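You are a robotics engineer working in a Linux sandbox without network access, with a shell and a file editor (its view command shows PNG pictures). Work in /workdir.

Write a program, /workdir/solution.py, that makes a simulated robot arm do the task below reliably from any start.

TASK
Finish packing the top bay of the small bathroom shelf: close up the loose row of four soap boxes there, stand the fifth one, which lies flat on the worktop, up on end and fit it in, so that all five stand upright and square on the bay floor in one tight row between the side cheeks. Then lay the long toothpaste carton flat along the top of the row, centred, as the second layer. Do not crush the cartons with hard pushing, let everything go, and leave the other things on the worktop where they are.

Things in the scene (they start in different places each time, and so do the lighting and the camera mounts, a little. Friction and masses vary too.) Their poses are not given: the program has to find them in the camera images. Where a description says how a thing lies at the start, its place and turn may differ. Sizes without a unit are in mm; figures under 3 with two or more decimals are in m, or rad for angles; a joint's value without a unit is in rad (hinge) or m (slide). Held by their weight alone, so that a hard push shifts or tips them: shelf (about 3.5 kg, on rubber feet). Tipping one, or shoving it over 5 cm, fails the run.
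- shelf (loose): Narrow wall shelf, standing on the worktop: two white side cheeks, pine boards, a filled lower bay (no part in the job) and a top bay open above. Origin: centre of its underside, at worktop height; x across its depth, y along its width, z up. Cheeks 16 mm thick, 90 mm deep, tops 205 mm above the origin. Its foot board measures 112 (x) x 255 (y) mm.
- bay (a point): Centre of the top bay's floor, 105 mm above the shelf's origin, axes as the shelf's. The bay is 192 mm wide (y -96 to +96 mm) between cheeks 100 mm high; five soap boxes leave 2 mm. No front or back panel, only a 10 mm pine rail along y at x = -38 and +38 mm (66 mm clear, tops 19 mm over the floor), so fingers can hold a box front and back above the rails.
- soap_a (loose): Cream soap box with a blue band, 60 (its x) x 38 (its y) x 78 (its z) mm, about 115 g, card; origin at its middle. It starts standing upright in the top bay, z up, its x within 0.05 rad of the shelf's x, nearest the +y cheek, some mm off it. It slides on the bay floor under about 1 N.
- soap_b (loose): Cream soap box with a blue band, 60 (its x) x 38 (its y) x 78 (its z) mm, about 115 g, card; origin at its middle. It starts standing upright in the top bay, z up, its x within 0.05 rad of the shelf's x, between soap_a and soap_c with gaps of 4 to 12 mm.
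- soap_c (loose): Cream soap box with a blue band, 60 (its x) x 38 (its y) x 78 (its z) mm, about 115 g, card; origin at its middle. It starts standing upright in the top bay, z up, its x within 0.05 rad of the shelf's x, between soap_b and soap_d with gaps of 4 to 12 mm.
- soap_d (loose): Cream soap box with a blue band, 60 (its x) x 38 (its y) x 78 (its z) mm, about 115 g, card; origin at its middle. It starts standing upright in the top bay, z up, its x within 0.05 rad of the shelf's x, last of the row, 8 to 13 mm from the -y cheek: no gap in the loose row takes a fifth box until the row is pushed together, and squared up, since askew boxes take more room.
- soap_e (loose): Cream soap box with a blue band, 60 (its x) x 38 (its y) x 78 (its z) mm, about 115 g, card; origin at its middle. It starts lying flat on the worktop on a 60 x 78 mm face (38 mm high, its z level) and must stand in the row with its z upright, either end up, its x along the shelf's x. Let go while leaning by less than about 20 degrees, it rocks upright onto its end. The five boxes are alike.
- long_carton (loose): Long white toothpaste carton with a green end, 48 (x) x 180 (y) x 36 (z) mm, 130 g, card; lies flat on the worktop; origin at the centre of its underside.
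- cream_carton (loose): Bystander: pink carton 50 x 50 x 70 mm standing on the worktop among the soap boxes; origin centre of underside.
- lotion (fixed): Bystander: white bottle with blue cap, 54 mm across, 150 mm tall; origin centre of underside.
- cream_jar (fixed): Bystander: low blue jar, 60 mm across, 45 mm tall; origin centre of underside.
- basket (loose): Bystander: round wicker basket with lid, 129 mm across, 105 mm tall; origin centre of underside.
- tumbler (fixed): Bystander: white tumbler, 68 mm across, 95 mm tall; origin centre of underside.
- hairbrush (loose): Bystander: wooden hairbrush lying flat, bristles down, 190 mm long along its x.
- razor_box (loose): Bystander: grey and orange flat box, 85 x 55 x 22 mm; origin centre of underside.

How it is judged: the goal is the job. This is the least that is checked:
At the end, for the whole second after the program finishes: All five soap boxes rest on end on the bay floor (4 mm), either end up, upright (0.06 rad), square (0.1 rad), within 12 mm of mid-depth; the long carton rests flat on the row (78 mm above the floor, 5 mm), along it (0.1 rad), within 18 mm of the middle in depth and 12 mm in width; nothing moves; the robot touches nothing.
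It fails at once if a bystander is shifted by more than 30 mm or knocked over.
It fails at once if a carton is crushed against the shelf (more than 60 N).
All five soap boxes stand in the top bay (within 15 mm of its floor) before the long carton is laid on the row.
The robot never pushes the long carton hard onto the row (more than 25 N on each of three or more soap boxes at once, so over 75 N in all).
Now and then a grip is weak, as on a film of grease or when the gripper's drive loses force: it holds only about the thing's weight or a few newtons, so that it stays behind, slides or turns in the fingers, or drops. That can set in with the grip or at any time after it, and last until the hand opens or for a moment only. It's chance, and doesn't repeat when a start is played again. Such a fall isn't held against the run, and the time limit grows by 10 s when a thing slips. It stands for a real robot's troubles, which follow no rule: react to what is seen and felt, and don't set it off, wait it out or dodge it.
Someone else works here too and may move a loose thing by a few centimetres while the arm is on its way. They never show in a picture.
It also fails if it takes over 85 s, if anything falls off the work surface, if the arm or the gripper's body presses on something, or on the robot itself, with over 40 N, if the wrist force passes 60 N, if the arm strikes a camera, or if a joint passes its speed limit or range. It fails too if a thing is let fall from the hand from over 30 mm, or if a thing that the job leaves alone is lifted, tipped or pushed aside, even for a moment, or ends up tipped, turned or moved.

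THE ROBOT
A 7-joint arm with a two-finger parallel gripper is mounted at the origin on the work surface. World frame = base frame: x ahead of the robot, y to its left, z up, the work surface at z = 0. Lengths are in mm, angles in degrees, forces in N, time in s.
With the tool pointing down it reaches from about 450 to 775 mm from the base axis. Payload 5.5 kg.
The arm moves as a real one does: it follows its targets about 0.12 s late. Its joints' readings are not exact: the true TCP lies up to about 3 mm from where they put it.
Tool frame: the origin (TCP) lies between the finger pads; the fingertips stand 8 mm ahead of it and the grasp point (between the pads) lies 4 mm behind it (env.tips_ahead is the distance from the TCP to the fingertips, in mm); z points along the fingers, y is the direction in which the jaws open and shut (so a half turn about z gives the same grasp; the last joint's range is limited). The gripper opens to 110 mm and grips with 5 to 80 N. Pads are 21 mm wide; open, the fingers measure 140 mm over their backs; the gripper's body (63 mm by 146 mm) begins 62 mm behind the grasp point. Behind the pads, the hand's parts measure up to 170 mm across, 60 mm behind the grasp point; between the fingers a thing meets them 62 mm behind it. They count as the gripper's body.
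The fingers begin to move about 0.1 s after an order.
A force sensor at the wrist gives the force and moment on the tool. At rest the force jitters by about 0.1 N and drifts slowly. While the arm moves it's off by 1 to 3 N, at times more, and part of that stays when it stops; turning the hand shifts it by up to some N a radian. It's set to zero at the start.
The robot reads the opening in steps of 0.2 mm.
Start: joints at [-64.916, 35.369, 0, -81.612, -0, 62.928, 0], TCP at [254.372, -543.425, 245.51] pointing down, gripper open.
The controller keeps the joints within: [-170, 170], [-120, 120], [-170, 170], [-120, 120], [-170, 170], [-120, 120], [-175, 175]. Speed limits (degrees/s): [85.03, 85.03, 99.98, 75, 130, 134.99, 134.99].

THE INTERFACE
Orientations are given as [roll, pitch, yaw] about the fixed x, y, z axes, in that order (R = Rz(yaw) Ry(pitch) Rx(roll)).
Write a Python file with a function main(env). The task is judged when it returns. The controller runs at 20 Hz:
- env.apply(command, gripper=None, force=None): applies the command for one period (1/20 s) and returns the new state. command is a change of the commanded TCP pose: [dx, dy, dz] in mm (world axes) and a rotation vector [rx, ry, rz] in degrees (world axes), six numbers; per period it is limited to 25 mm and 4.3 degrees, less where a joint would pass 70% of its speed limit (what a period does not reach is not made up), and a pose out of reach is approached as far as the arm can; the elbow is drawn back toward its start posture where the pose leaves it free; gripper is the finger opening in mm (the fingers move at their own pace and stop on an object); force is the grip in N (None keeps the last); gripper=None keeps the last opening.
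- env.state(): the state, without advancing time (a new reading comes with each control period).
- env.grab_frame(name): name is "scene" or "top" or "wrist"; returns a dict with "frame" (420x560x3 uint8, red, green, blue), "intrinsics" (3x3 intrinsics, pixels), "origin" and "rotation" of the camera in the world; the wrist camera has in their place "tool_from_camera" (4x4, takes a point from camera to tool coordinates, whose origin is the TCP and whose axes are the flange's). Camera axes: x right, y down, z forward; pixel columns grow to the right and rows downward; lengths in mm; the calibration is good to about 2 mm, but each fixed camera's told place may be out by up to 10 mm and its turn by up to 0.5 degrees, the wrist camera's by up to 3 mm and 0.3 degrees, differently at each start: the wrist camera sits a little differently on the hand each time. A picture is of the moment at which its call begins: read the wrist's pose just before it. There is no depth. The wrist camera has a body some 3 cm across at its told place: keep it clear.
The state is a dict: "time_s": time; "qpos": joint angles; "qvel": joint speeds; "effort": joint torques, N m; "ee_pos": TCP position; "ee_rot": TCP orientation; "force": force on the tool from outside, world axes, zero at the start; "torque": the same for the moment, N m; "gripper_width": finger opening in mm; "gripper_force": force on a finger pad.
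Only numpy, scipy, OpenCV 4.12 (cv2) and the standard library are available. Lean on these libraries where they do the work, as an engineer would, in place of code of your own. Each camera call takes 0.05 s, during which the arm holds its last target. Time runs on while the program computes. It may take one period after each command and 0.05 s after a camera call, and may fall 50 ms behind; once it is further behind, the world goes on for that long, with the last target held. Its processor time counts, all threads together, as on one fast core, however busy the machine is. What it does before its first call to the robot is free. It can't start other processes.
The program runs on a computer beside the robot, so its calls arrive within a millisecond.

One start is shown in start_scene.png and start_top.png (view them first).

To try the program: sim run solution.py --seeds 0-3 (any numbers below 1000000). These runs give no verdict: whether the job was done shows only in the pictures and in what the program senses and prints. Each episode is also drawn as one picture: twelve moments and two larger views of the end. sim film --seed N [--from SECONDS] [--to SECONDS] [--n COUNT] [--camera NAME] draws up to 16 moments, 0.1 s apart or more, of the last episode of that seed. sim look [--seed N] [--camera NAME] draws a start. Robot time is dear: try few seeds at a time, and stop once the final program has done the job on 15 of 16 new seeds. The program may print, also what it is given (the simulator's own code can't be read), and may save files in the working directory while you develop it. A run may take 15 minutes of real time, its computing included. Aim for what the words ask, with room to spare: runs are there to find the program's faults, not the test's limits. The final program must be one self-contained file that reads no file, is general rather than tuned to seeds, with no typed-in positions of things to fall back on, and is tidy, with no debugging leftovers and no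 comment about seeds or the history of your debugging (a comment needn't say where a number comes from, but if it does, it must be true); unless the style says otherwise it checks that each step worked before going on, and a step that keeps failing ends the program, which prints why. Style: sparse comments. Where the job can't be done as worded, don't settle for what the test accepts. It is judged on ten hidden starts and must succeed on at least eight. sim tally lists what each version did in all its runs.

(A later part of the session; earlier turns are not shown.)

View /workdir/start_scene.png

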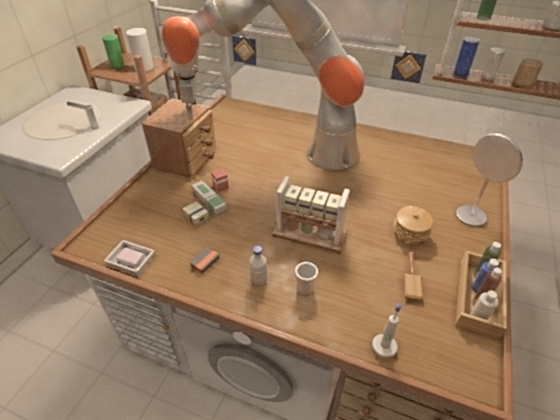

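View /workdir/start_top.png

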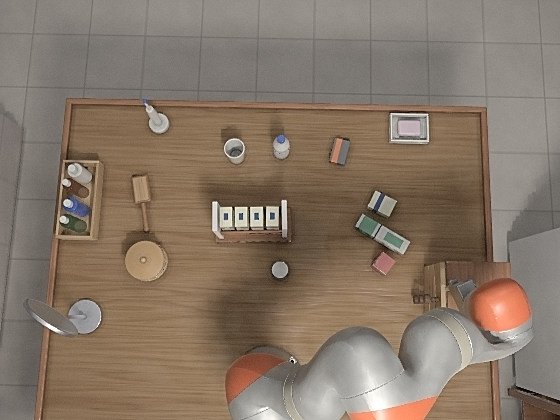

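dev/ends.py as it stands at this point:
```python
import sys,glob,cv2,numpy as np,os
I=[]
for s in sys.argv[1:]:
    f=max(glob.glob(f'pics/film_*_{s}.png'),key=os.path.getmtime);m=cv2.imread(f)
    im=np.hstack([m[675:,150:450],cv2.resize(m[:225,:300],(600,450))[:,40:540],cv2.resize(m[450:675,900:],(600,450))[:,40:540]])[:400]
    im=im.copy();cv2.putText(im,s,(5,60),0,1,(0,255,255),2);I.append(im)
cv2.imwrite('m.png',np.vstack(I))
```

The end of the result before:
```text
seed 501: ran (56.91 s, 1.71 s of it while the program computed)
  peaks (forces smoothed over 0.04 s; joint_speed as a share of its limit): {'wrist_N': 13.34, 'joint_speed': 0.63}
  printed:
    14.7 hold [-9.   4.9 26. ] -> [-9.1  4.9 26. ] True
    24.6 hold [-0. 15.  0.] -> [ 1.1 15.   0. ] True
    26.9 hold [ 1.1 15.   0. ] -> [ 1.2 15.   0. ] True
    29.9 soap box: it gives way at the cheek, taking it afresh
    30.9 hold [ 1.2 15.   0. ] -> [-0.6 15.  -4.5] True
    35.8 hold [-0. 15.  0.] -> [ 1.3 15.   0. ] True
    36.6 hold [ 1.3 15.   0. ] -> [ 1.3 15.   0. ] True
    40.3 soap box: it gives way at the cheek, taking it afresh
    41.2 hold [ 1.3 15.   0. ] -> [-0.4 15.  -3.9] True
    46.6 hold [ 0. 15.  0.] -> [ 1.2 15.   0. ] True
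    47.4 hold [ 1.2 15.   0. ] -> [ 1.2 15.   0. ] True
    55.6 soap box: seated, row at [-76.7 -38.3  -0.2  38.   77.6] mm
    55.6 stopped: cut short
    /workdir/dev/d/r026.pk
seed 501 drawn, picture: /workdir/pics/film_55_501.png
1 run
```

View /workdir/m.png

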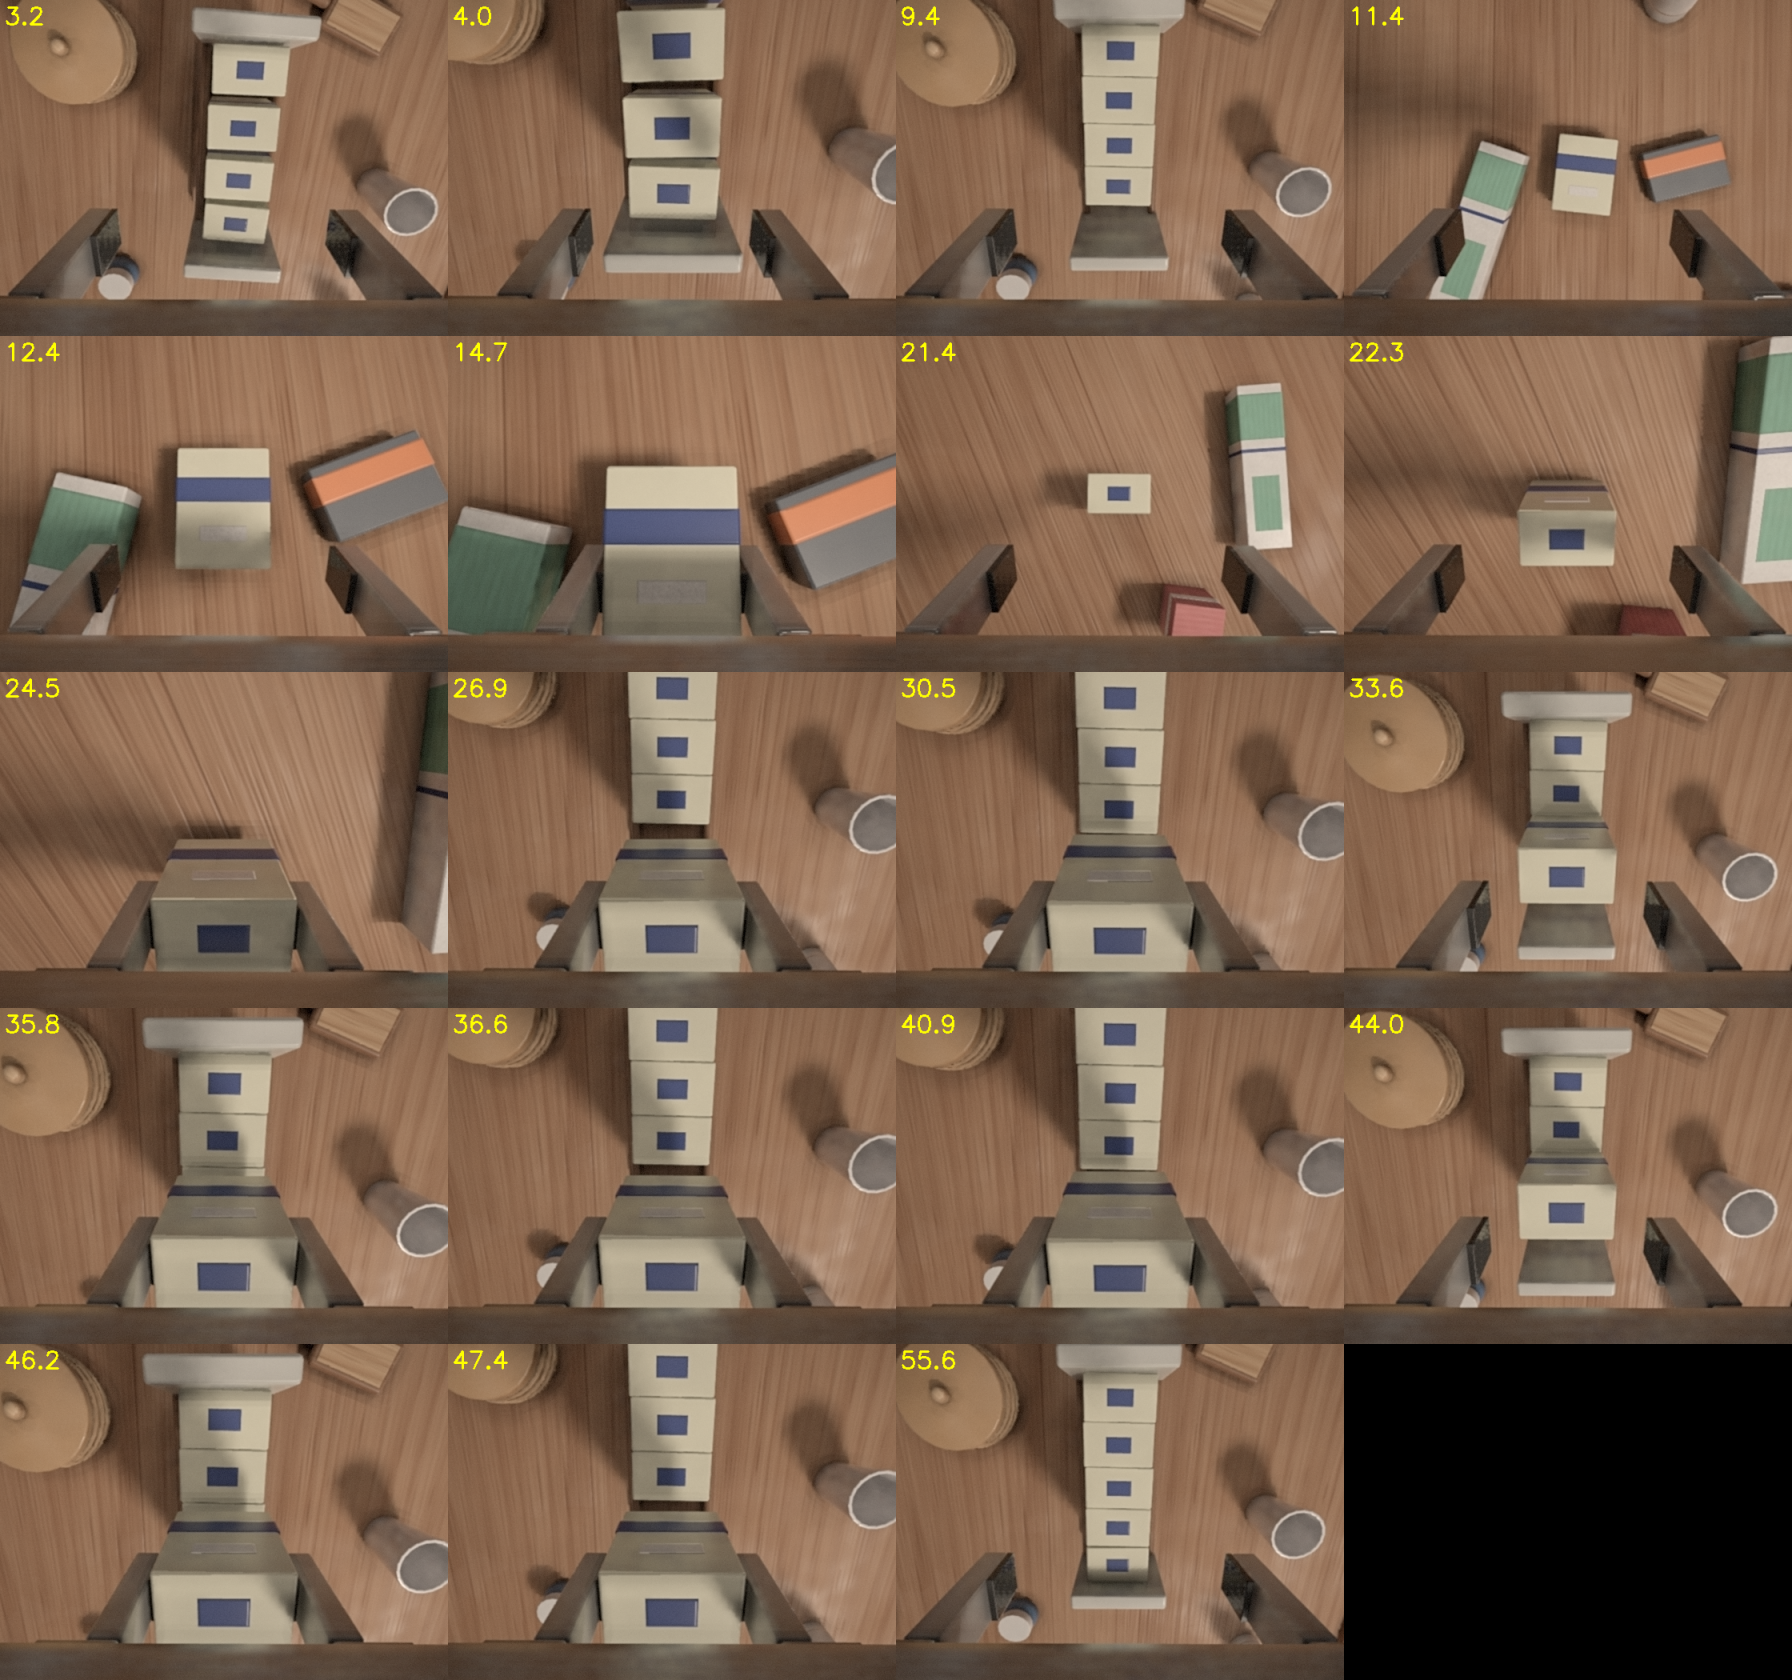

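```bash
cd /workdir && sim run solution.py --seeds 600-603 && python3 dev/ends.py 600 601 602 603
```

View /workdir/m.png

```text
seed 600: ran (49.69 s, 1.24 s of it while the program computed)
  peaks (forces smoothed over 0.04 s; joint_speed as a share of its limit): {'wrist_N': 14.47, 'joint_speed': 0.6}
  printed:
    soap box: seated, row at [-75.7 -37.3   0.9  39.3  78.1] mm
    long carton: the carton slipped as it was lifted
    long carton: off centre by 0.5 mm along and -0.1 mm across, turned 0.0 degrees
    done: five soap boxes in the row, the long carton on top
seed 601: ran (50.53 s, 0.73 s of it while the program computed)
  peaks (forces smoothed over 0.04 s; joint_speed as a share of its limit): {'wrist_N': 10.36, 'joint_speed': 0.59}
  printed:
    soap box: seated, row at [-76.6 -38.4  -0.   38.1  77.7] mm
    long carton: off centre by -0.1 mm along and -0.0 mm across, turned 0.8 degrees
    done: five soap boxes in the row, the long carton on top
seed 602: ran (45.44 s, 0.79 s of it while the program computed)
  peaks (forces smoothed over 0.04 s; joint_speed as a share of its limit): {'wrist_N': 15.11, 'joint_speed': 0.59}
  printed:
    soap box: seated, row at [-75.8 -37.3   0.8  38.9  78. ] mm
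    long carton: off centre by 0.2 mm along and -0.7 mm across, turned 0.6 degrees
    done: five soap boxes in the row, the long carton on top
seed 603: ran (43.08 s, 0.82 s of it while the program computed)
  peaks (forces smoothed over 0.04 s; joint_speed as a share of its limit): {'wrist_N': 13.47, 'joint_speed': 0.61}
  printed:
    soap box: seated, row at [-76.1 -38.    0.3  38.7  77.7] mm
    long carton: off centre by -0.1 mm along and -0.4 mm across, turned -0.1 degrees
    done: five soap boxes in the row, the long carton on top
seed 600 drawn, picture: /workdir/pics/film_59_600.png
seed 601 drawn, picture: /workdir/pics/film_59_601.png
seed 602 drawn, picture: /workdir/pics/film_59_602.png
seed 603 drawn, picture: /workdir/pics/film_59_603.png
4 run
```

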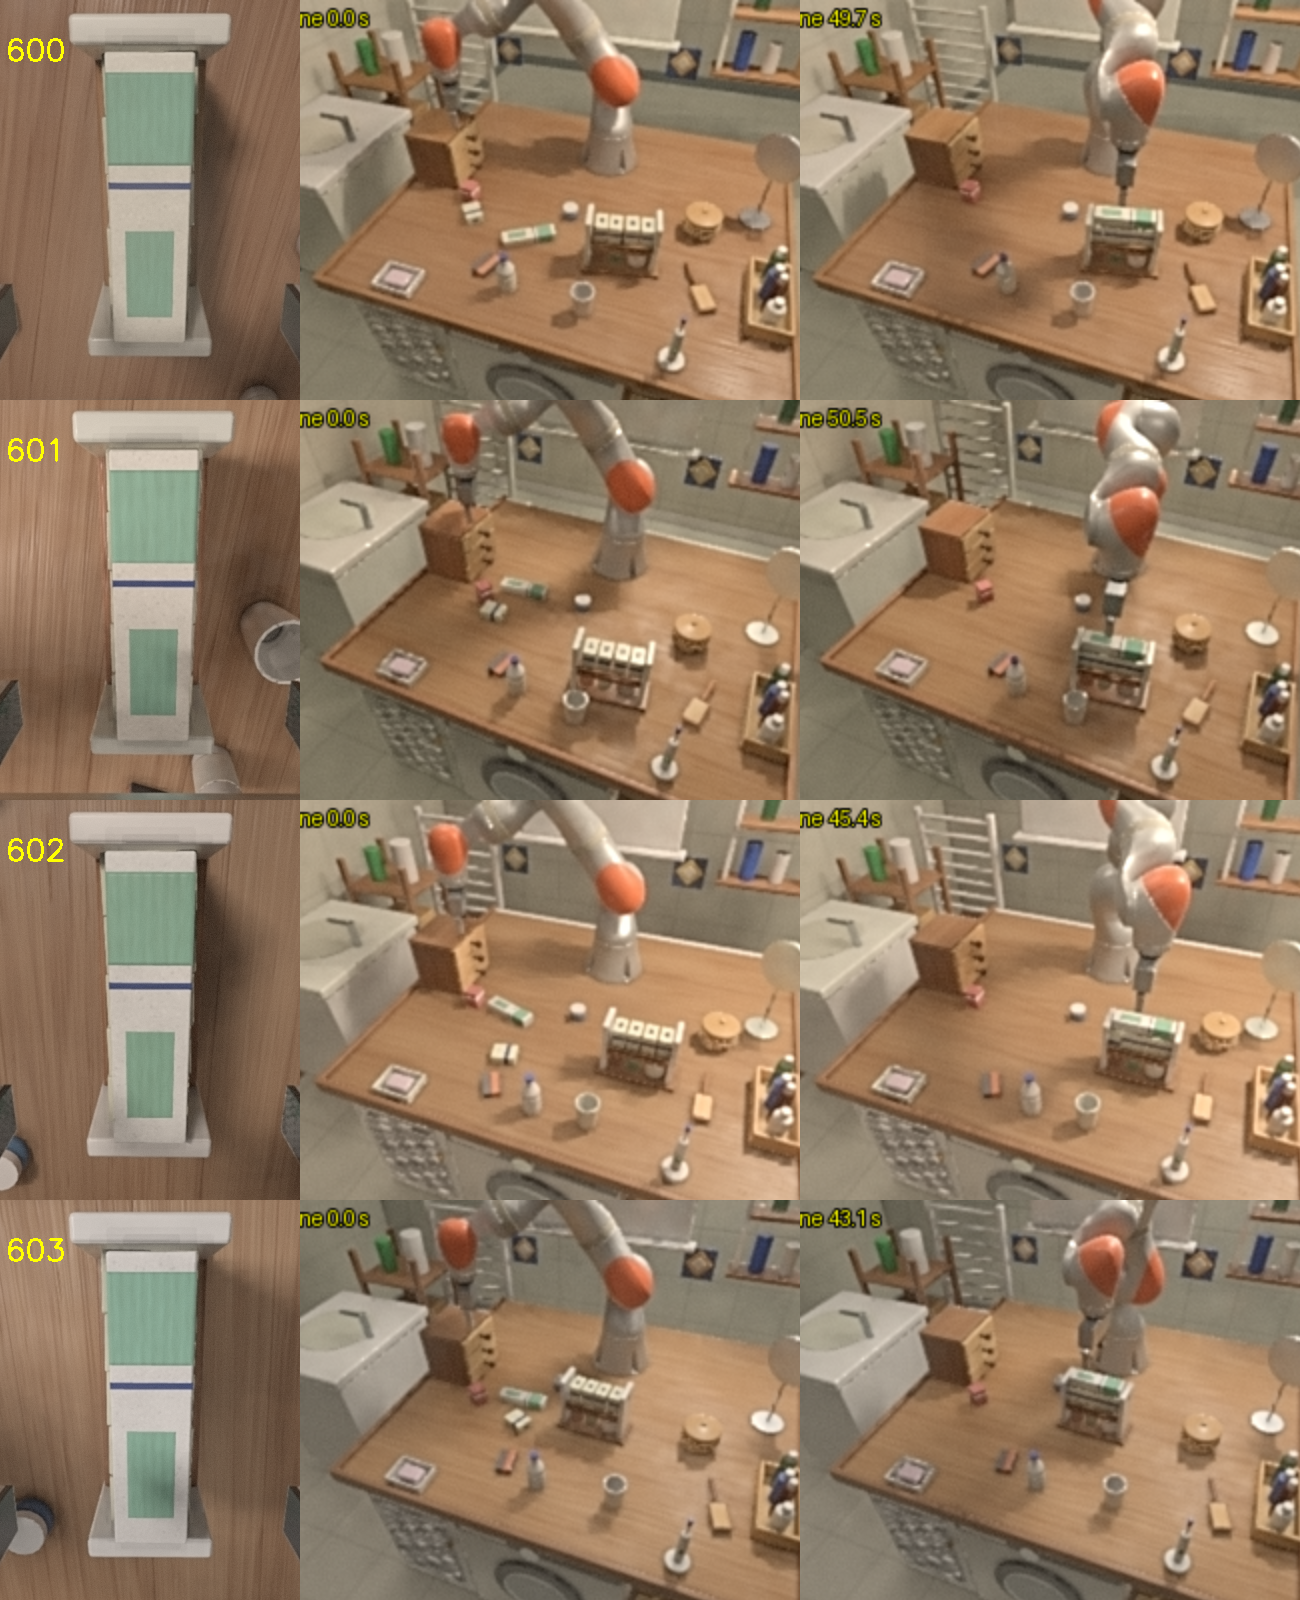

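```bash
cd /workdir && sim run solution.py --seeds 604-607 && python3 dev/ends.py 604 605 606 607
```

View /workdir/m.png

```text
seed 604: ran (46.03 s, 0.82 s of it while the program computed)
  peaks (forces smoothed over 0.04 s; joint_speed as a share of its limit): {'wrist_N': 15.13, 'joint_speed': 0.56}; upsets: ['soap_e was moved 19 mm at 10.2 s']
  printed:
    soap box: seated, row at [-76.3 -38.2  -0.   38.3  77. ] mm
    long carton: off centre by -0.1 mm along and -0.6 mm across, turned -0.2 degrees
    done: five soap boxes in the row, the long carton on top
seed 605: ran (46.8 s, 1.25 s of it while the program computed)
  peaks (forces smoothed over 0.04 s; joint_speed as a share of its limit): {'wrist_N': 15.56, 'joint_speed': 0.62}
  printed:
    soap box: the carton slipped as it was lifted
    soap box: seated, row at [-76.9 -38.2   0.1  38.1  77.5] mm
    long carton: off centre by 0.1 mm along and 0.0 mm across, turned 0.2 degrees
    done: five soap boxes in the row, the long carton on top
seed 606: ran (43.16 s, 0.81 s of it while the program computed)
  peaks (forces smoothed over 0.04 s; joint_speed as a share of its limit): {'wrist_N': 13.38, 'joint_speed': 0.63}; upsets: ['soap_e was moved 31 mm at 0.9 s']
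  printed:
    soap box: seated, row at [-76.7 -38.1  -0.2  38.   77.6] mm
    long carton: off centre by -0.1 mm along and -0.3 mm across, turned 0.4 degrees
    done: five soap boxes in the row, the long carton on top
seed 607: ran (51.03 s, 1.38 s of it while the program computed)
  peaks (forces smoothed over 0.04 s; joint_speed as a share of its limit): {'wrist_N': 14.24, 'joint_speed': 0.65}; upsets: ['soap_e was moved 21 mm at 1.0 s']
  printed:
    soap box: the carton slipped as it was lifted
    soap box: seated, row at [-76.6 -38.   -0.1  37.8  77.6] mm
    long carton: off centre by -0.1 mm along and 2.6 mm across, turned 0.0 degrees
    done: five soap boxes in the row, the long carton on top
seed 604 drawn, picture: /workdir/pics/film_63_604.png
seed 605 drawn, picture: /workdir/pics/film_63_605.png
seed 606 drawn, picture: /workdir/pics/film_63_606.png
seed 607 drawn, picture: /workdir/pics/film_63_607.png
4 run
```

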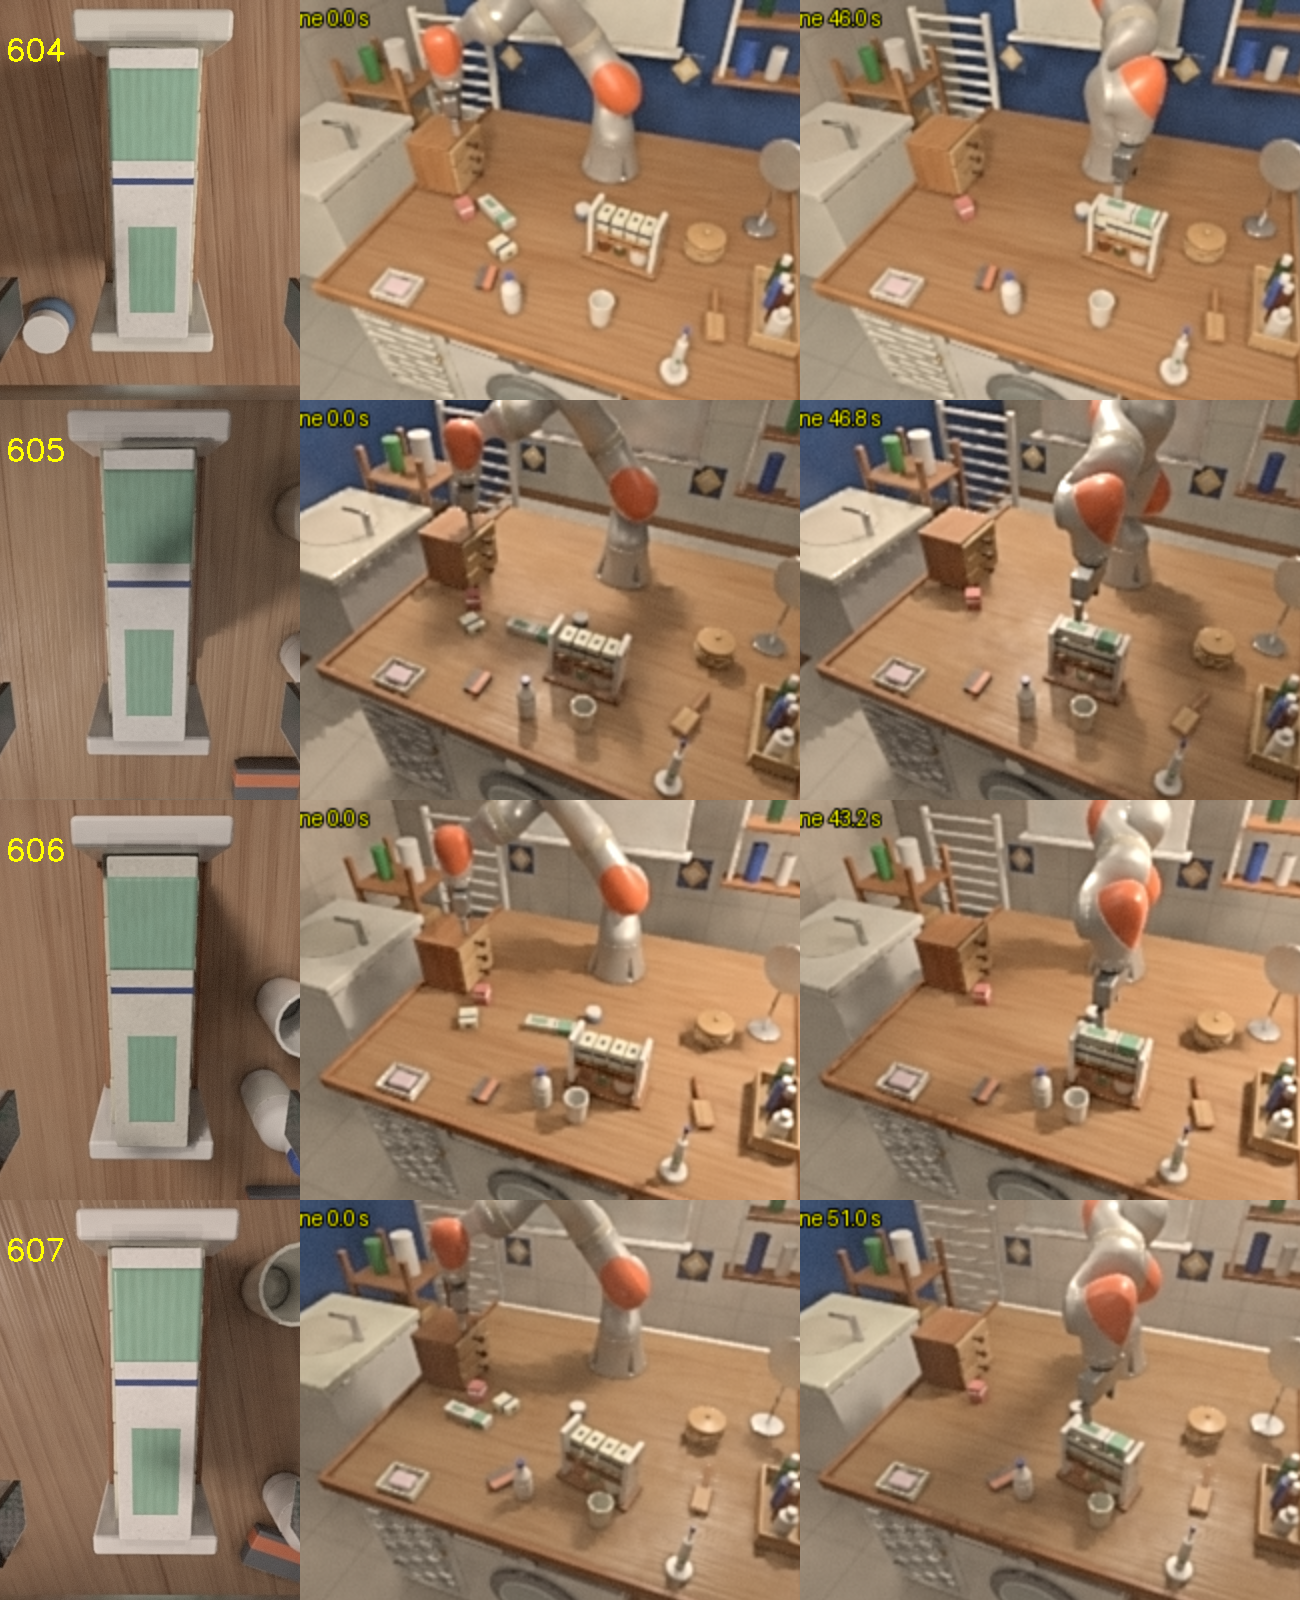

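```bash
cd /workdir && sim run solution.py --seeds 608-611 && python3 dev/ends.py 608 609 610 611
```

View /workdir/m.png

```text
seed 608: ran (48.72 s, 0.82 s of it while the program computed)
  peaks (forces smoothed over 0.04 s; joint_speed as a share of its limit): {'wrist_N': 12.05, 'joint_speed': 0.57}; upsets: ['soap_e was moved 16 mm at 1.7 s']
  printed:
    soap box: seated, row at [-76.7 -38.6  -0.4  37.8  76.9] mm
    long carton: off centre by 0.5 mm along and -0.7 mm across, turned -0.3 degrees
    done: five soap boxes in the row, the long carton on top
seed 609: ran (46.14 s, 1.34 s of it while the program computed)
  peaks (forces smoothed over 0.04 s; joint_speed as a share of its limit): {'wrist_N': 13.47, 'joint_speed': 0.65}; upsets: ['soap_e was moved 28 mm at 9.6 s']
  printed:
    soap box: seated, row at [-76.  -37.9   0.5  38.5  76.9] mm
    long carton: off centre by -0.5 mm along and -1.8 mm across, turned 1.0 degrees
    done: five soap boxes in the row, the long carton on top
seed 610: ran (43.94 s, 0.74 s of it while the program computed)
  peaks (forces smoothed over 0.04 s; joint_speed as a share of its limit): {'wrist_N': 15.51, 'joint_speed': 0.59}
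  printed:
    soap box: seated, row at [-76.8 -38.7  -0.7  37.4  77.2] mm
    long carton: off centre by -0.5 mm along and -0.8 mm across, turned -0.4 degrees
    done: five soap boxes in the row, the long carton on top
seed 611: ran (43.34 s, 0.79 s of it while the program computed)
  peaks (forces smoothed over 0.04 s; joint_speed as a share of its limit): {'wrist_N': 13.17, 'joint_speed': 0.62}
  printed:
    soap box: seated, row at [-75.7 -37.2   0.9  39.   78.1] mm
    long carton: off centre by 0.8 mm along and -0.4 mm across, turned 0.3 degrees
    done: five soap boxes in the row, the long carton on top
seed 608 drawn, picture: /workdir/pics/film_67_608.png
seed 609 drawn, picture: /workdir/pics/film_67_609.png
seed 610 drawn, picture: /workdir/pics/film_67_610.png
seed 611 drawn, picture: /workdir/pics/film_67_611.png
4 run
```

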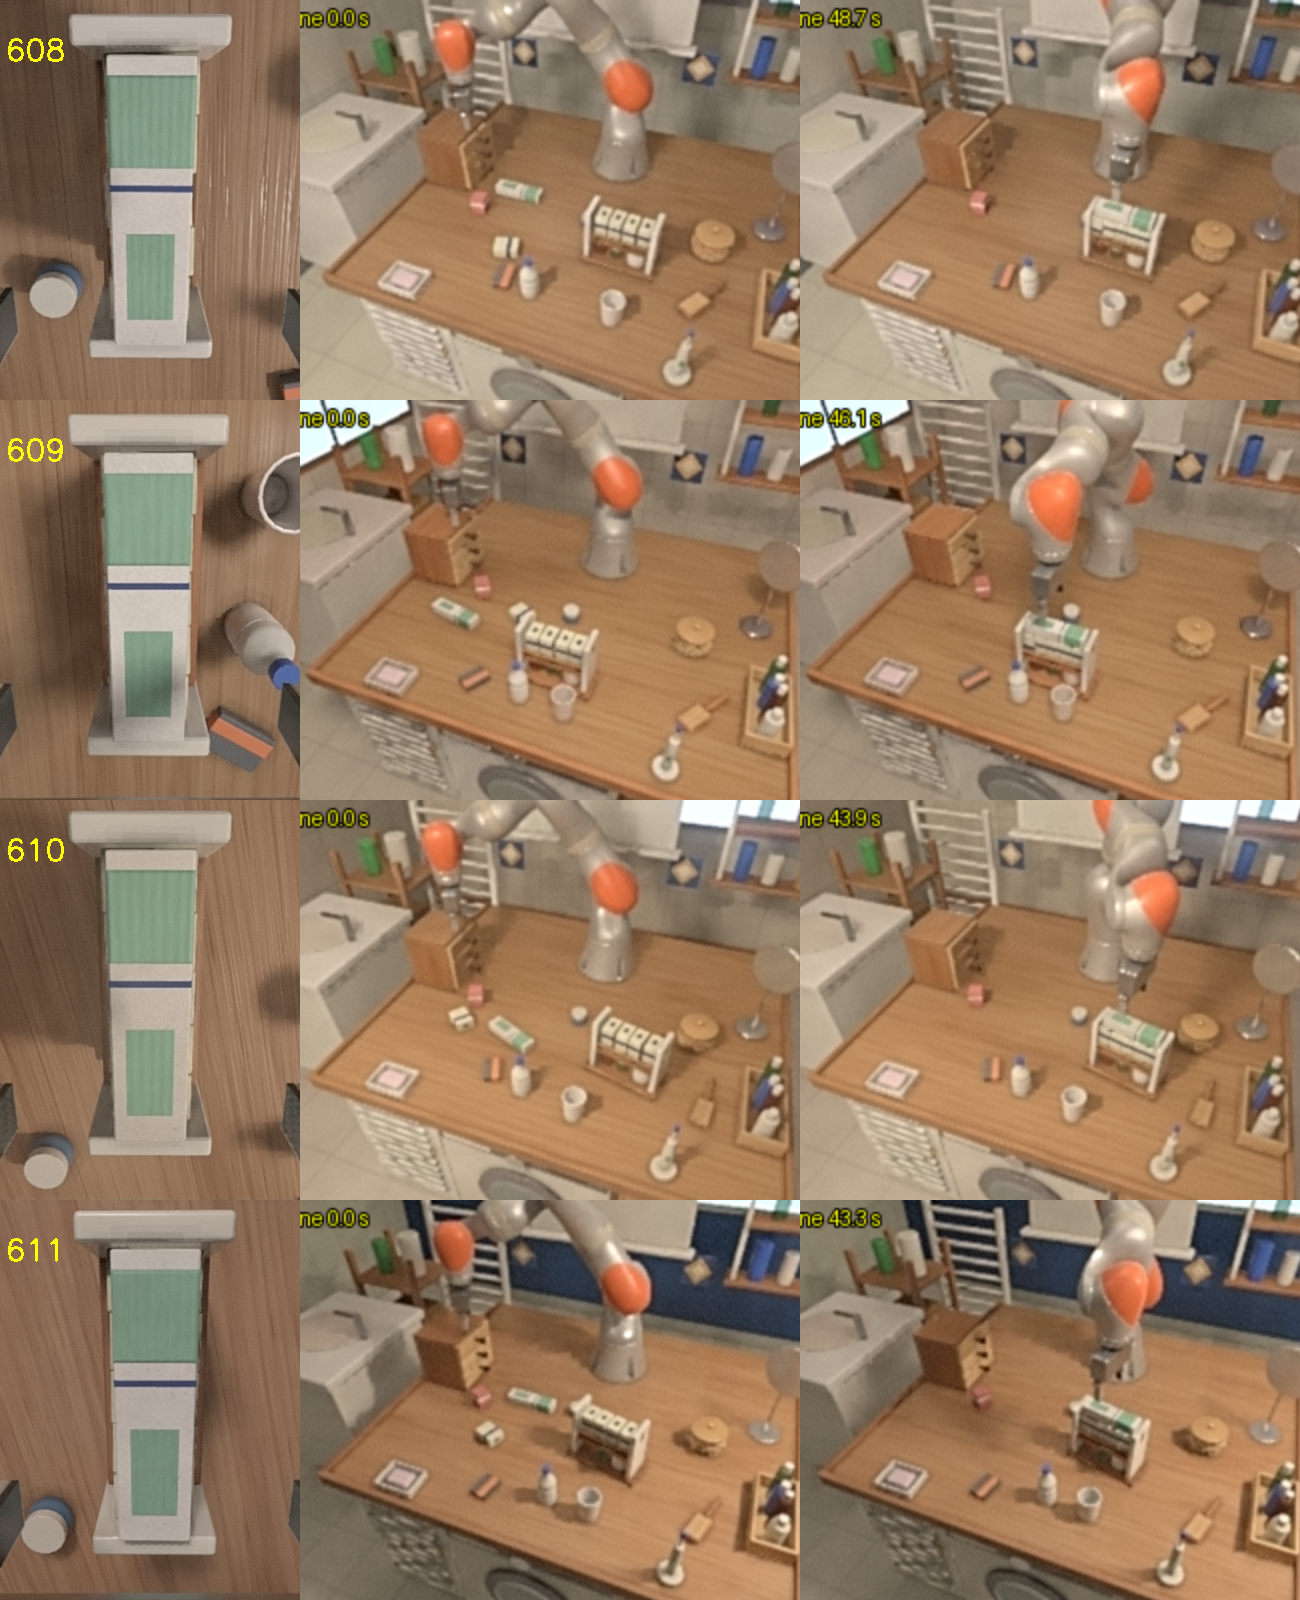

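```bash
cd /workdir && sim run solution.py --seeds 612-615 && python3 dev/ends.py 612 613 614 615; sim tally | tail -16; grep -n "#" solution.py | grep -v "# --"; grep -nE "open\(|seed|pickle" solution.py
```

View /workdir/m.png

```text
seed 612: ran (65.84 s, 1.54 s of it while the program computed)
  peaks (forces smoothed over 0.04 s; joint_speed as a share of its limit): {'wrist_N': 16.3, 'joint_speed': 0.63}
  printed:
    soap box: it gives way at the cheek, taking it afresh
    soap box: seated, row at [-75.7 -37.4   0.6  38.9  78. ] mm
    long carton: the carton slipped as it was lifted
    long carton: off centre by -0.2 mm along and -0.4 mm across, turned 0.2 degrees
    done: five soap boxes in the row, the long carton on top
seed 613: ran (48.28 s, 0.82 s of it while the program computed)
  peaks (forces smoothed over 0.04 s; joint_speed as a share of its limit): {'wrist_N': 15.55, 'joint_speed': 0.58}
  printed:
    soap box: seated, row at [-76.6 -38.5  -0.2  37.8  78. ] mm
    long carton: off centre by -0.2 mm along and -0.1 mm across, turned 0.4 degrees
    done: five soap boxes in the row, the long carton on top
seed 614: ran (44.19 s, 0.79 s of it while the program computed)
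  peaks (forces smoothed over 0.04 s; joint_speed as a share of its limit): {'wrist_N': 14.28, 'joint_speed': 0.6}
  printed:
    soap box: seated, row at [-76.3 -38.2   0.2  37.8  76.8] mm
    long carton: off centre by 0.0 mm along and -0.5 mm across, turned -0.6 degrees
    done: five soap boxes in the row, the long carton on top
seed 615: ran (46.25 s, 0.85 s of it while the program computed)
  peaks (forces smoothed over 0.04 s; joint_speed as a share of its limit): {'wrist_N': 14.03, 'joint_speed': 0.64}; upsets: ['soap_e was moved 25 mm at 1.6 s']
  printed:
    soap box: seated, row at [-78.7 -40.3  -2.2  36.   74.8] mm
    long carton: off centre by 2.1 mm along and -0.3 mm across, turned 0.2 degrees
    done: five soap boxes in the row, the long carton on top
seed 612 drawn, picture: /workdir/pics/film_71_612.png
seed 613 drawn, picture: /workdir/pics/film_71_613.png
seed 614 drawn, picture: /workdir/pics/film_71_614.png
seed 615 drawn, picture: /workdir/pics/film_71_615.png
4 run
versions 1-16: 31 runs
version 17, dev/dev.py: 1 runs, on seeds 206; peak wrist force 15 N, highest fall 0 mm, largest shift of a thing to be left alone 0 mm
version 18, solution.py: 4 runs, on seeds 300-303; peak wrist force 15 N, highest fall 0 mm, largest shift of a thing to be left alone 0 mm
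version 19, dev/dev.py: 2 runs, on seeds 300-301; peak wrist force 11 N, highest fall 0 mm, largest shift of a thing to be left alone 0 mm
version 20, solution.py: 2 runs, on seeds 300-301; peak wrist force 16 N, highest fall 0 mm, largest shift of a thing to be left alone 0 mm
version 21, dev/dev.py: 1 runs, on seeds 301; peak wrist force 17 N, highest fall 0 mm, largest shift of a thing to be left alone 0 mm
version 22, solution.py: 5 runs, on seeds 301,400-403; peak wrist force 17 N, highest fall 0 mm, largest shift of a thing to be left alone 0 mm
version 23, dev/dev.py: 1 runs, on seeds 403; peak wrist force 11 N, highest fall 0 mm, largest shift of a thing to be left alone 0 mm
version 24, solution.py: 5 runs, on seeds 403,500-503; peak wrist force 15 N, highest fall 0 mm, largest shift of a thing to be left alone 0 mm
version 25, dev/dev.py: 1 runs, on seeds 206; peak wrist force 9 N, highest fall 0 mm, largest shift of a thing to be left alone 0 mm
version 26, dev/dev.py: 1 runs, on seeds 501; peak wrist force 15 N, highest fall 0 mm, largest shift of a thing to be left alone 0 mm
version 27, dev/dev.py: 1 runs, on seeds 501; peak wrist force 13 N, highest fall 0 mm, largest shift of a thing to be left alone 0 mm
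version 28, solution.py as it stands: 16 runs, on seeds 600-615; peak wrist force 16 N, highest fall 0 mm, largest shift of a thing to be left alone 0 mm
229:        # A face seen almost edge-on blurs its two edges into one.
369:        # The row's own seams can pass for a box, but a real one would hide the labels under it.
407:    # Keep the longest run of evenly spaced labels; the loose box may show beyond a cheek.
417:    # Slide along the row until the cheeks' outer edges part white from wood.
442:    # The cheeks' edges are rounded, so where they appear depends on the light.
504:    # Two silhouettes overrate a low thing that has a tall one behind it; the known ones are cut to size.
516:    # The white bottle can vanish in the worktop's glare; its blue cap does not.
580:    # The controller lets the elbow drift away from the side to which the hand points.
656:                # The controller drops what a period does not reach, so command the remainder.
681:                # Take back what the arm has not yet travelled; a mere spike is gone by the next reading.
930:            # Depth and tilt are known better from the pick than from this picture, unless they changed.
1148:            # Blocked: try once more before having the row closed again.
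1181:        # Stop a little off centre, from where the camera sees past one cheek.
1186:        # The carton hides most of the shelf, so a doubt that outlasts a fresh look is left to touch.
1199:        # The far end is left out: it shows white against the white cheek.
```

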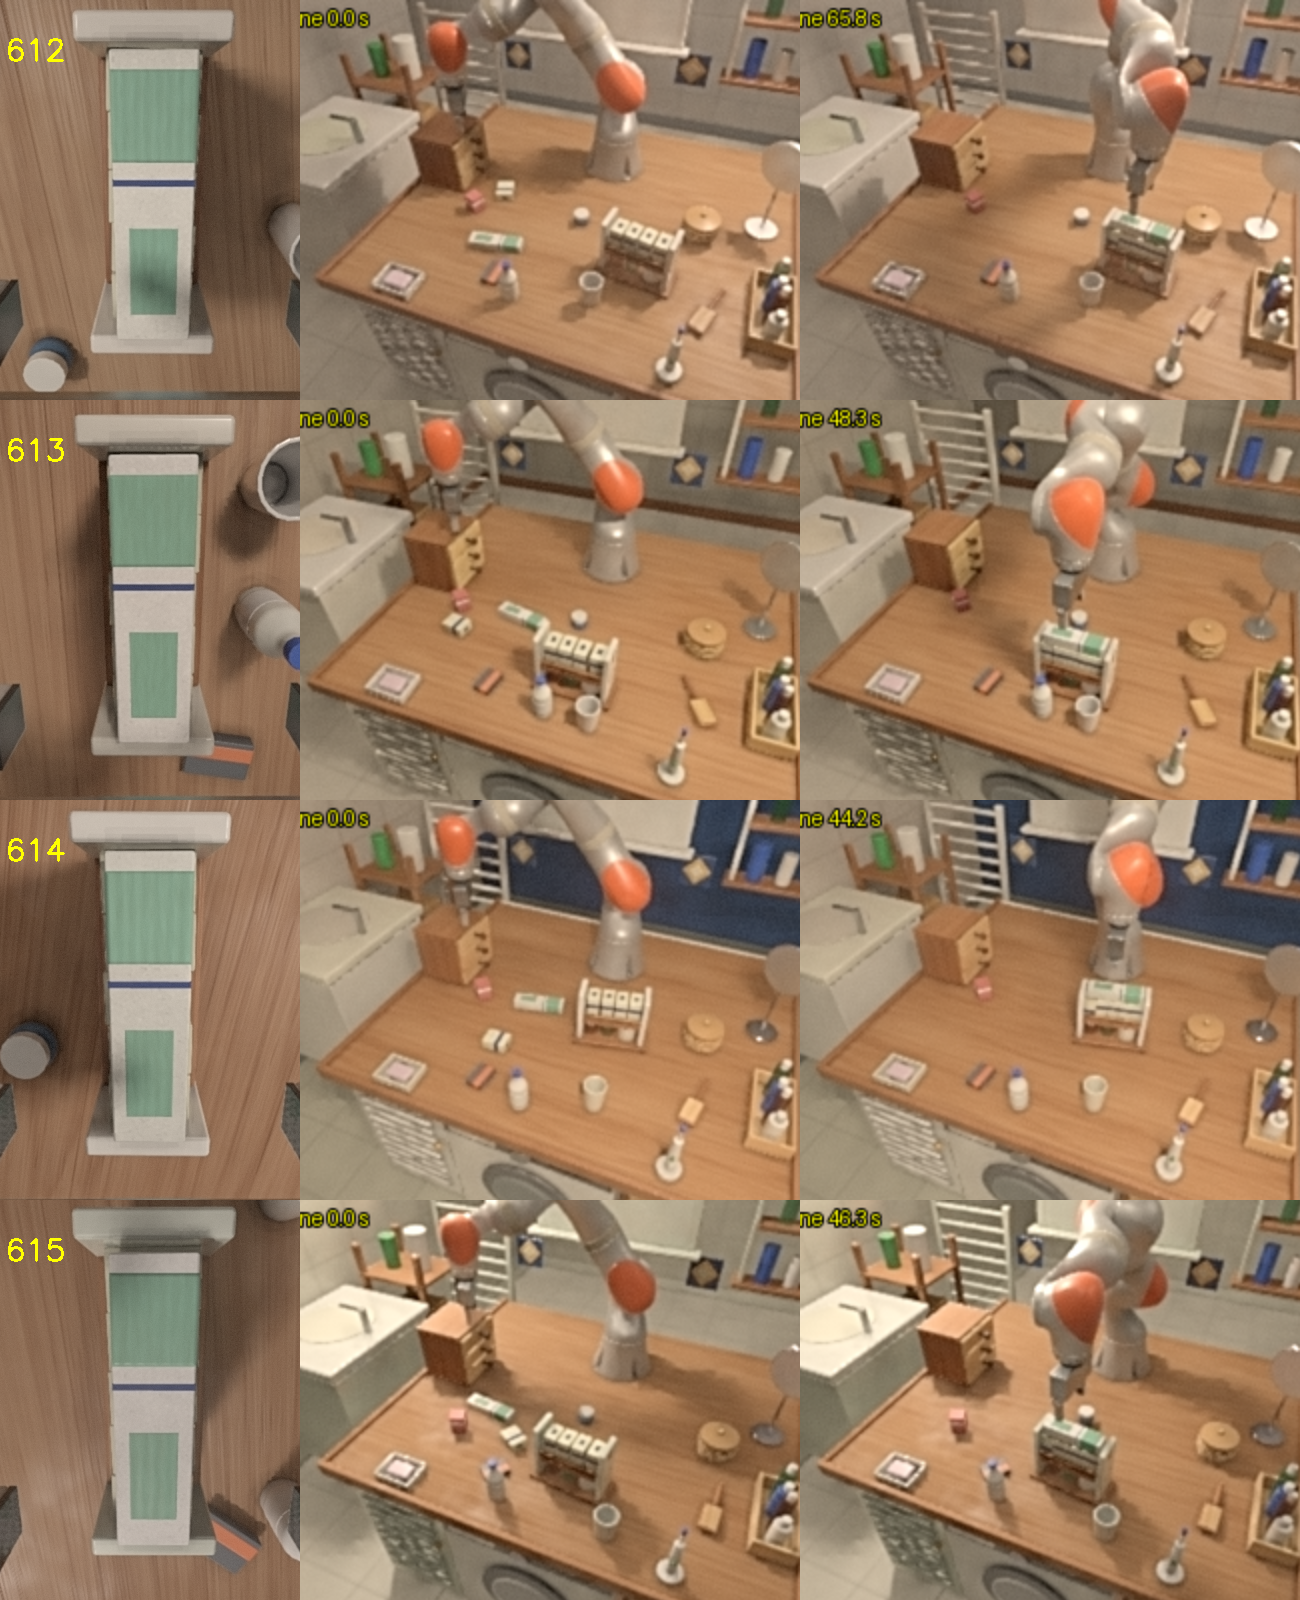

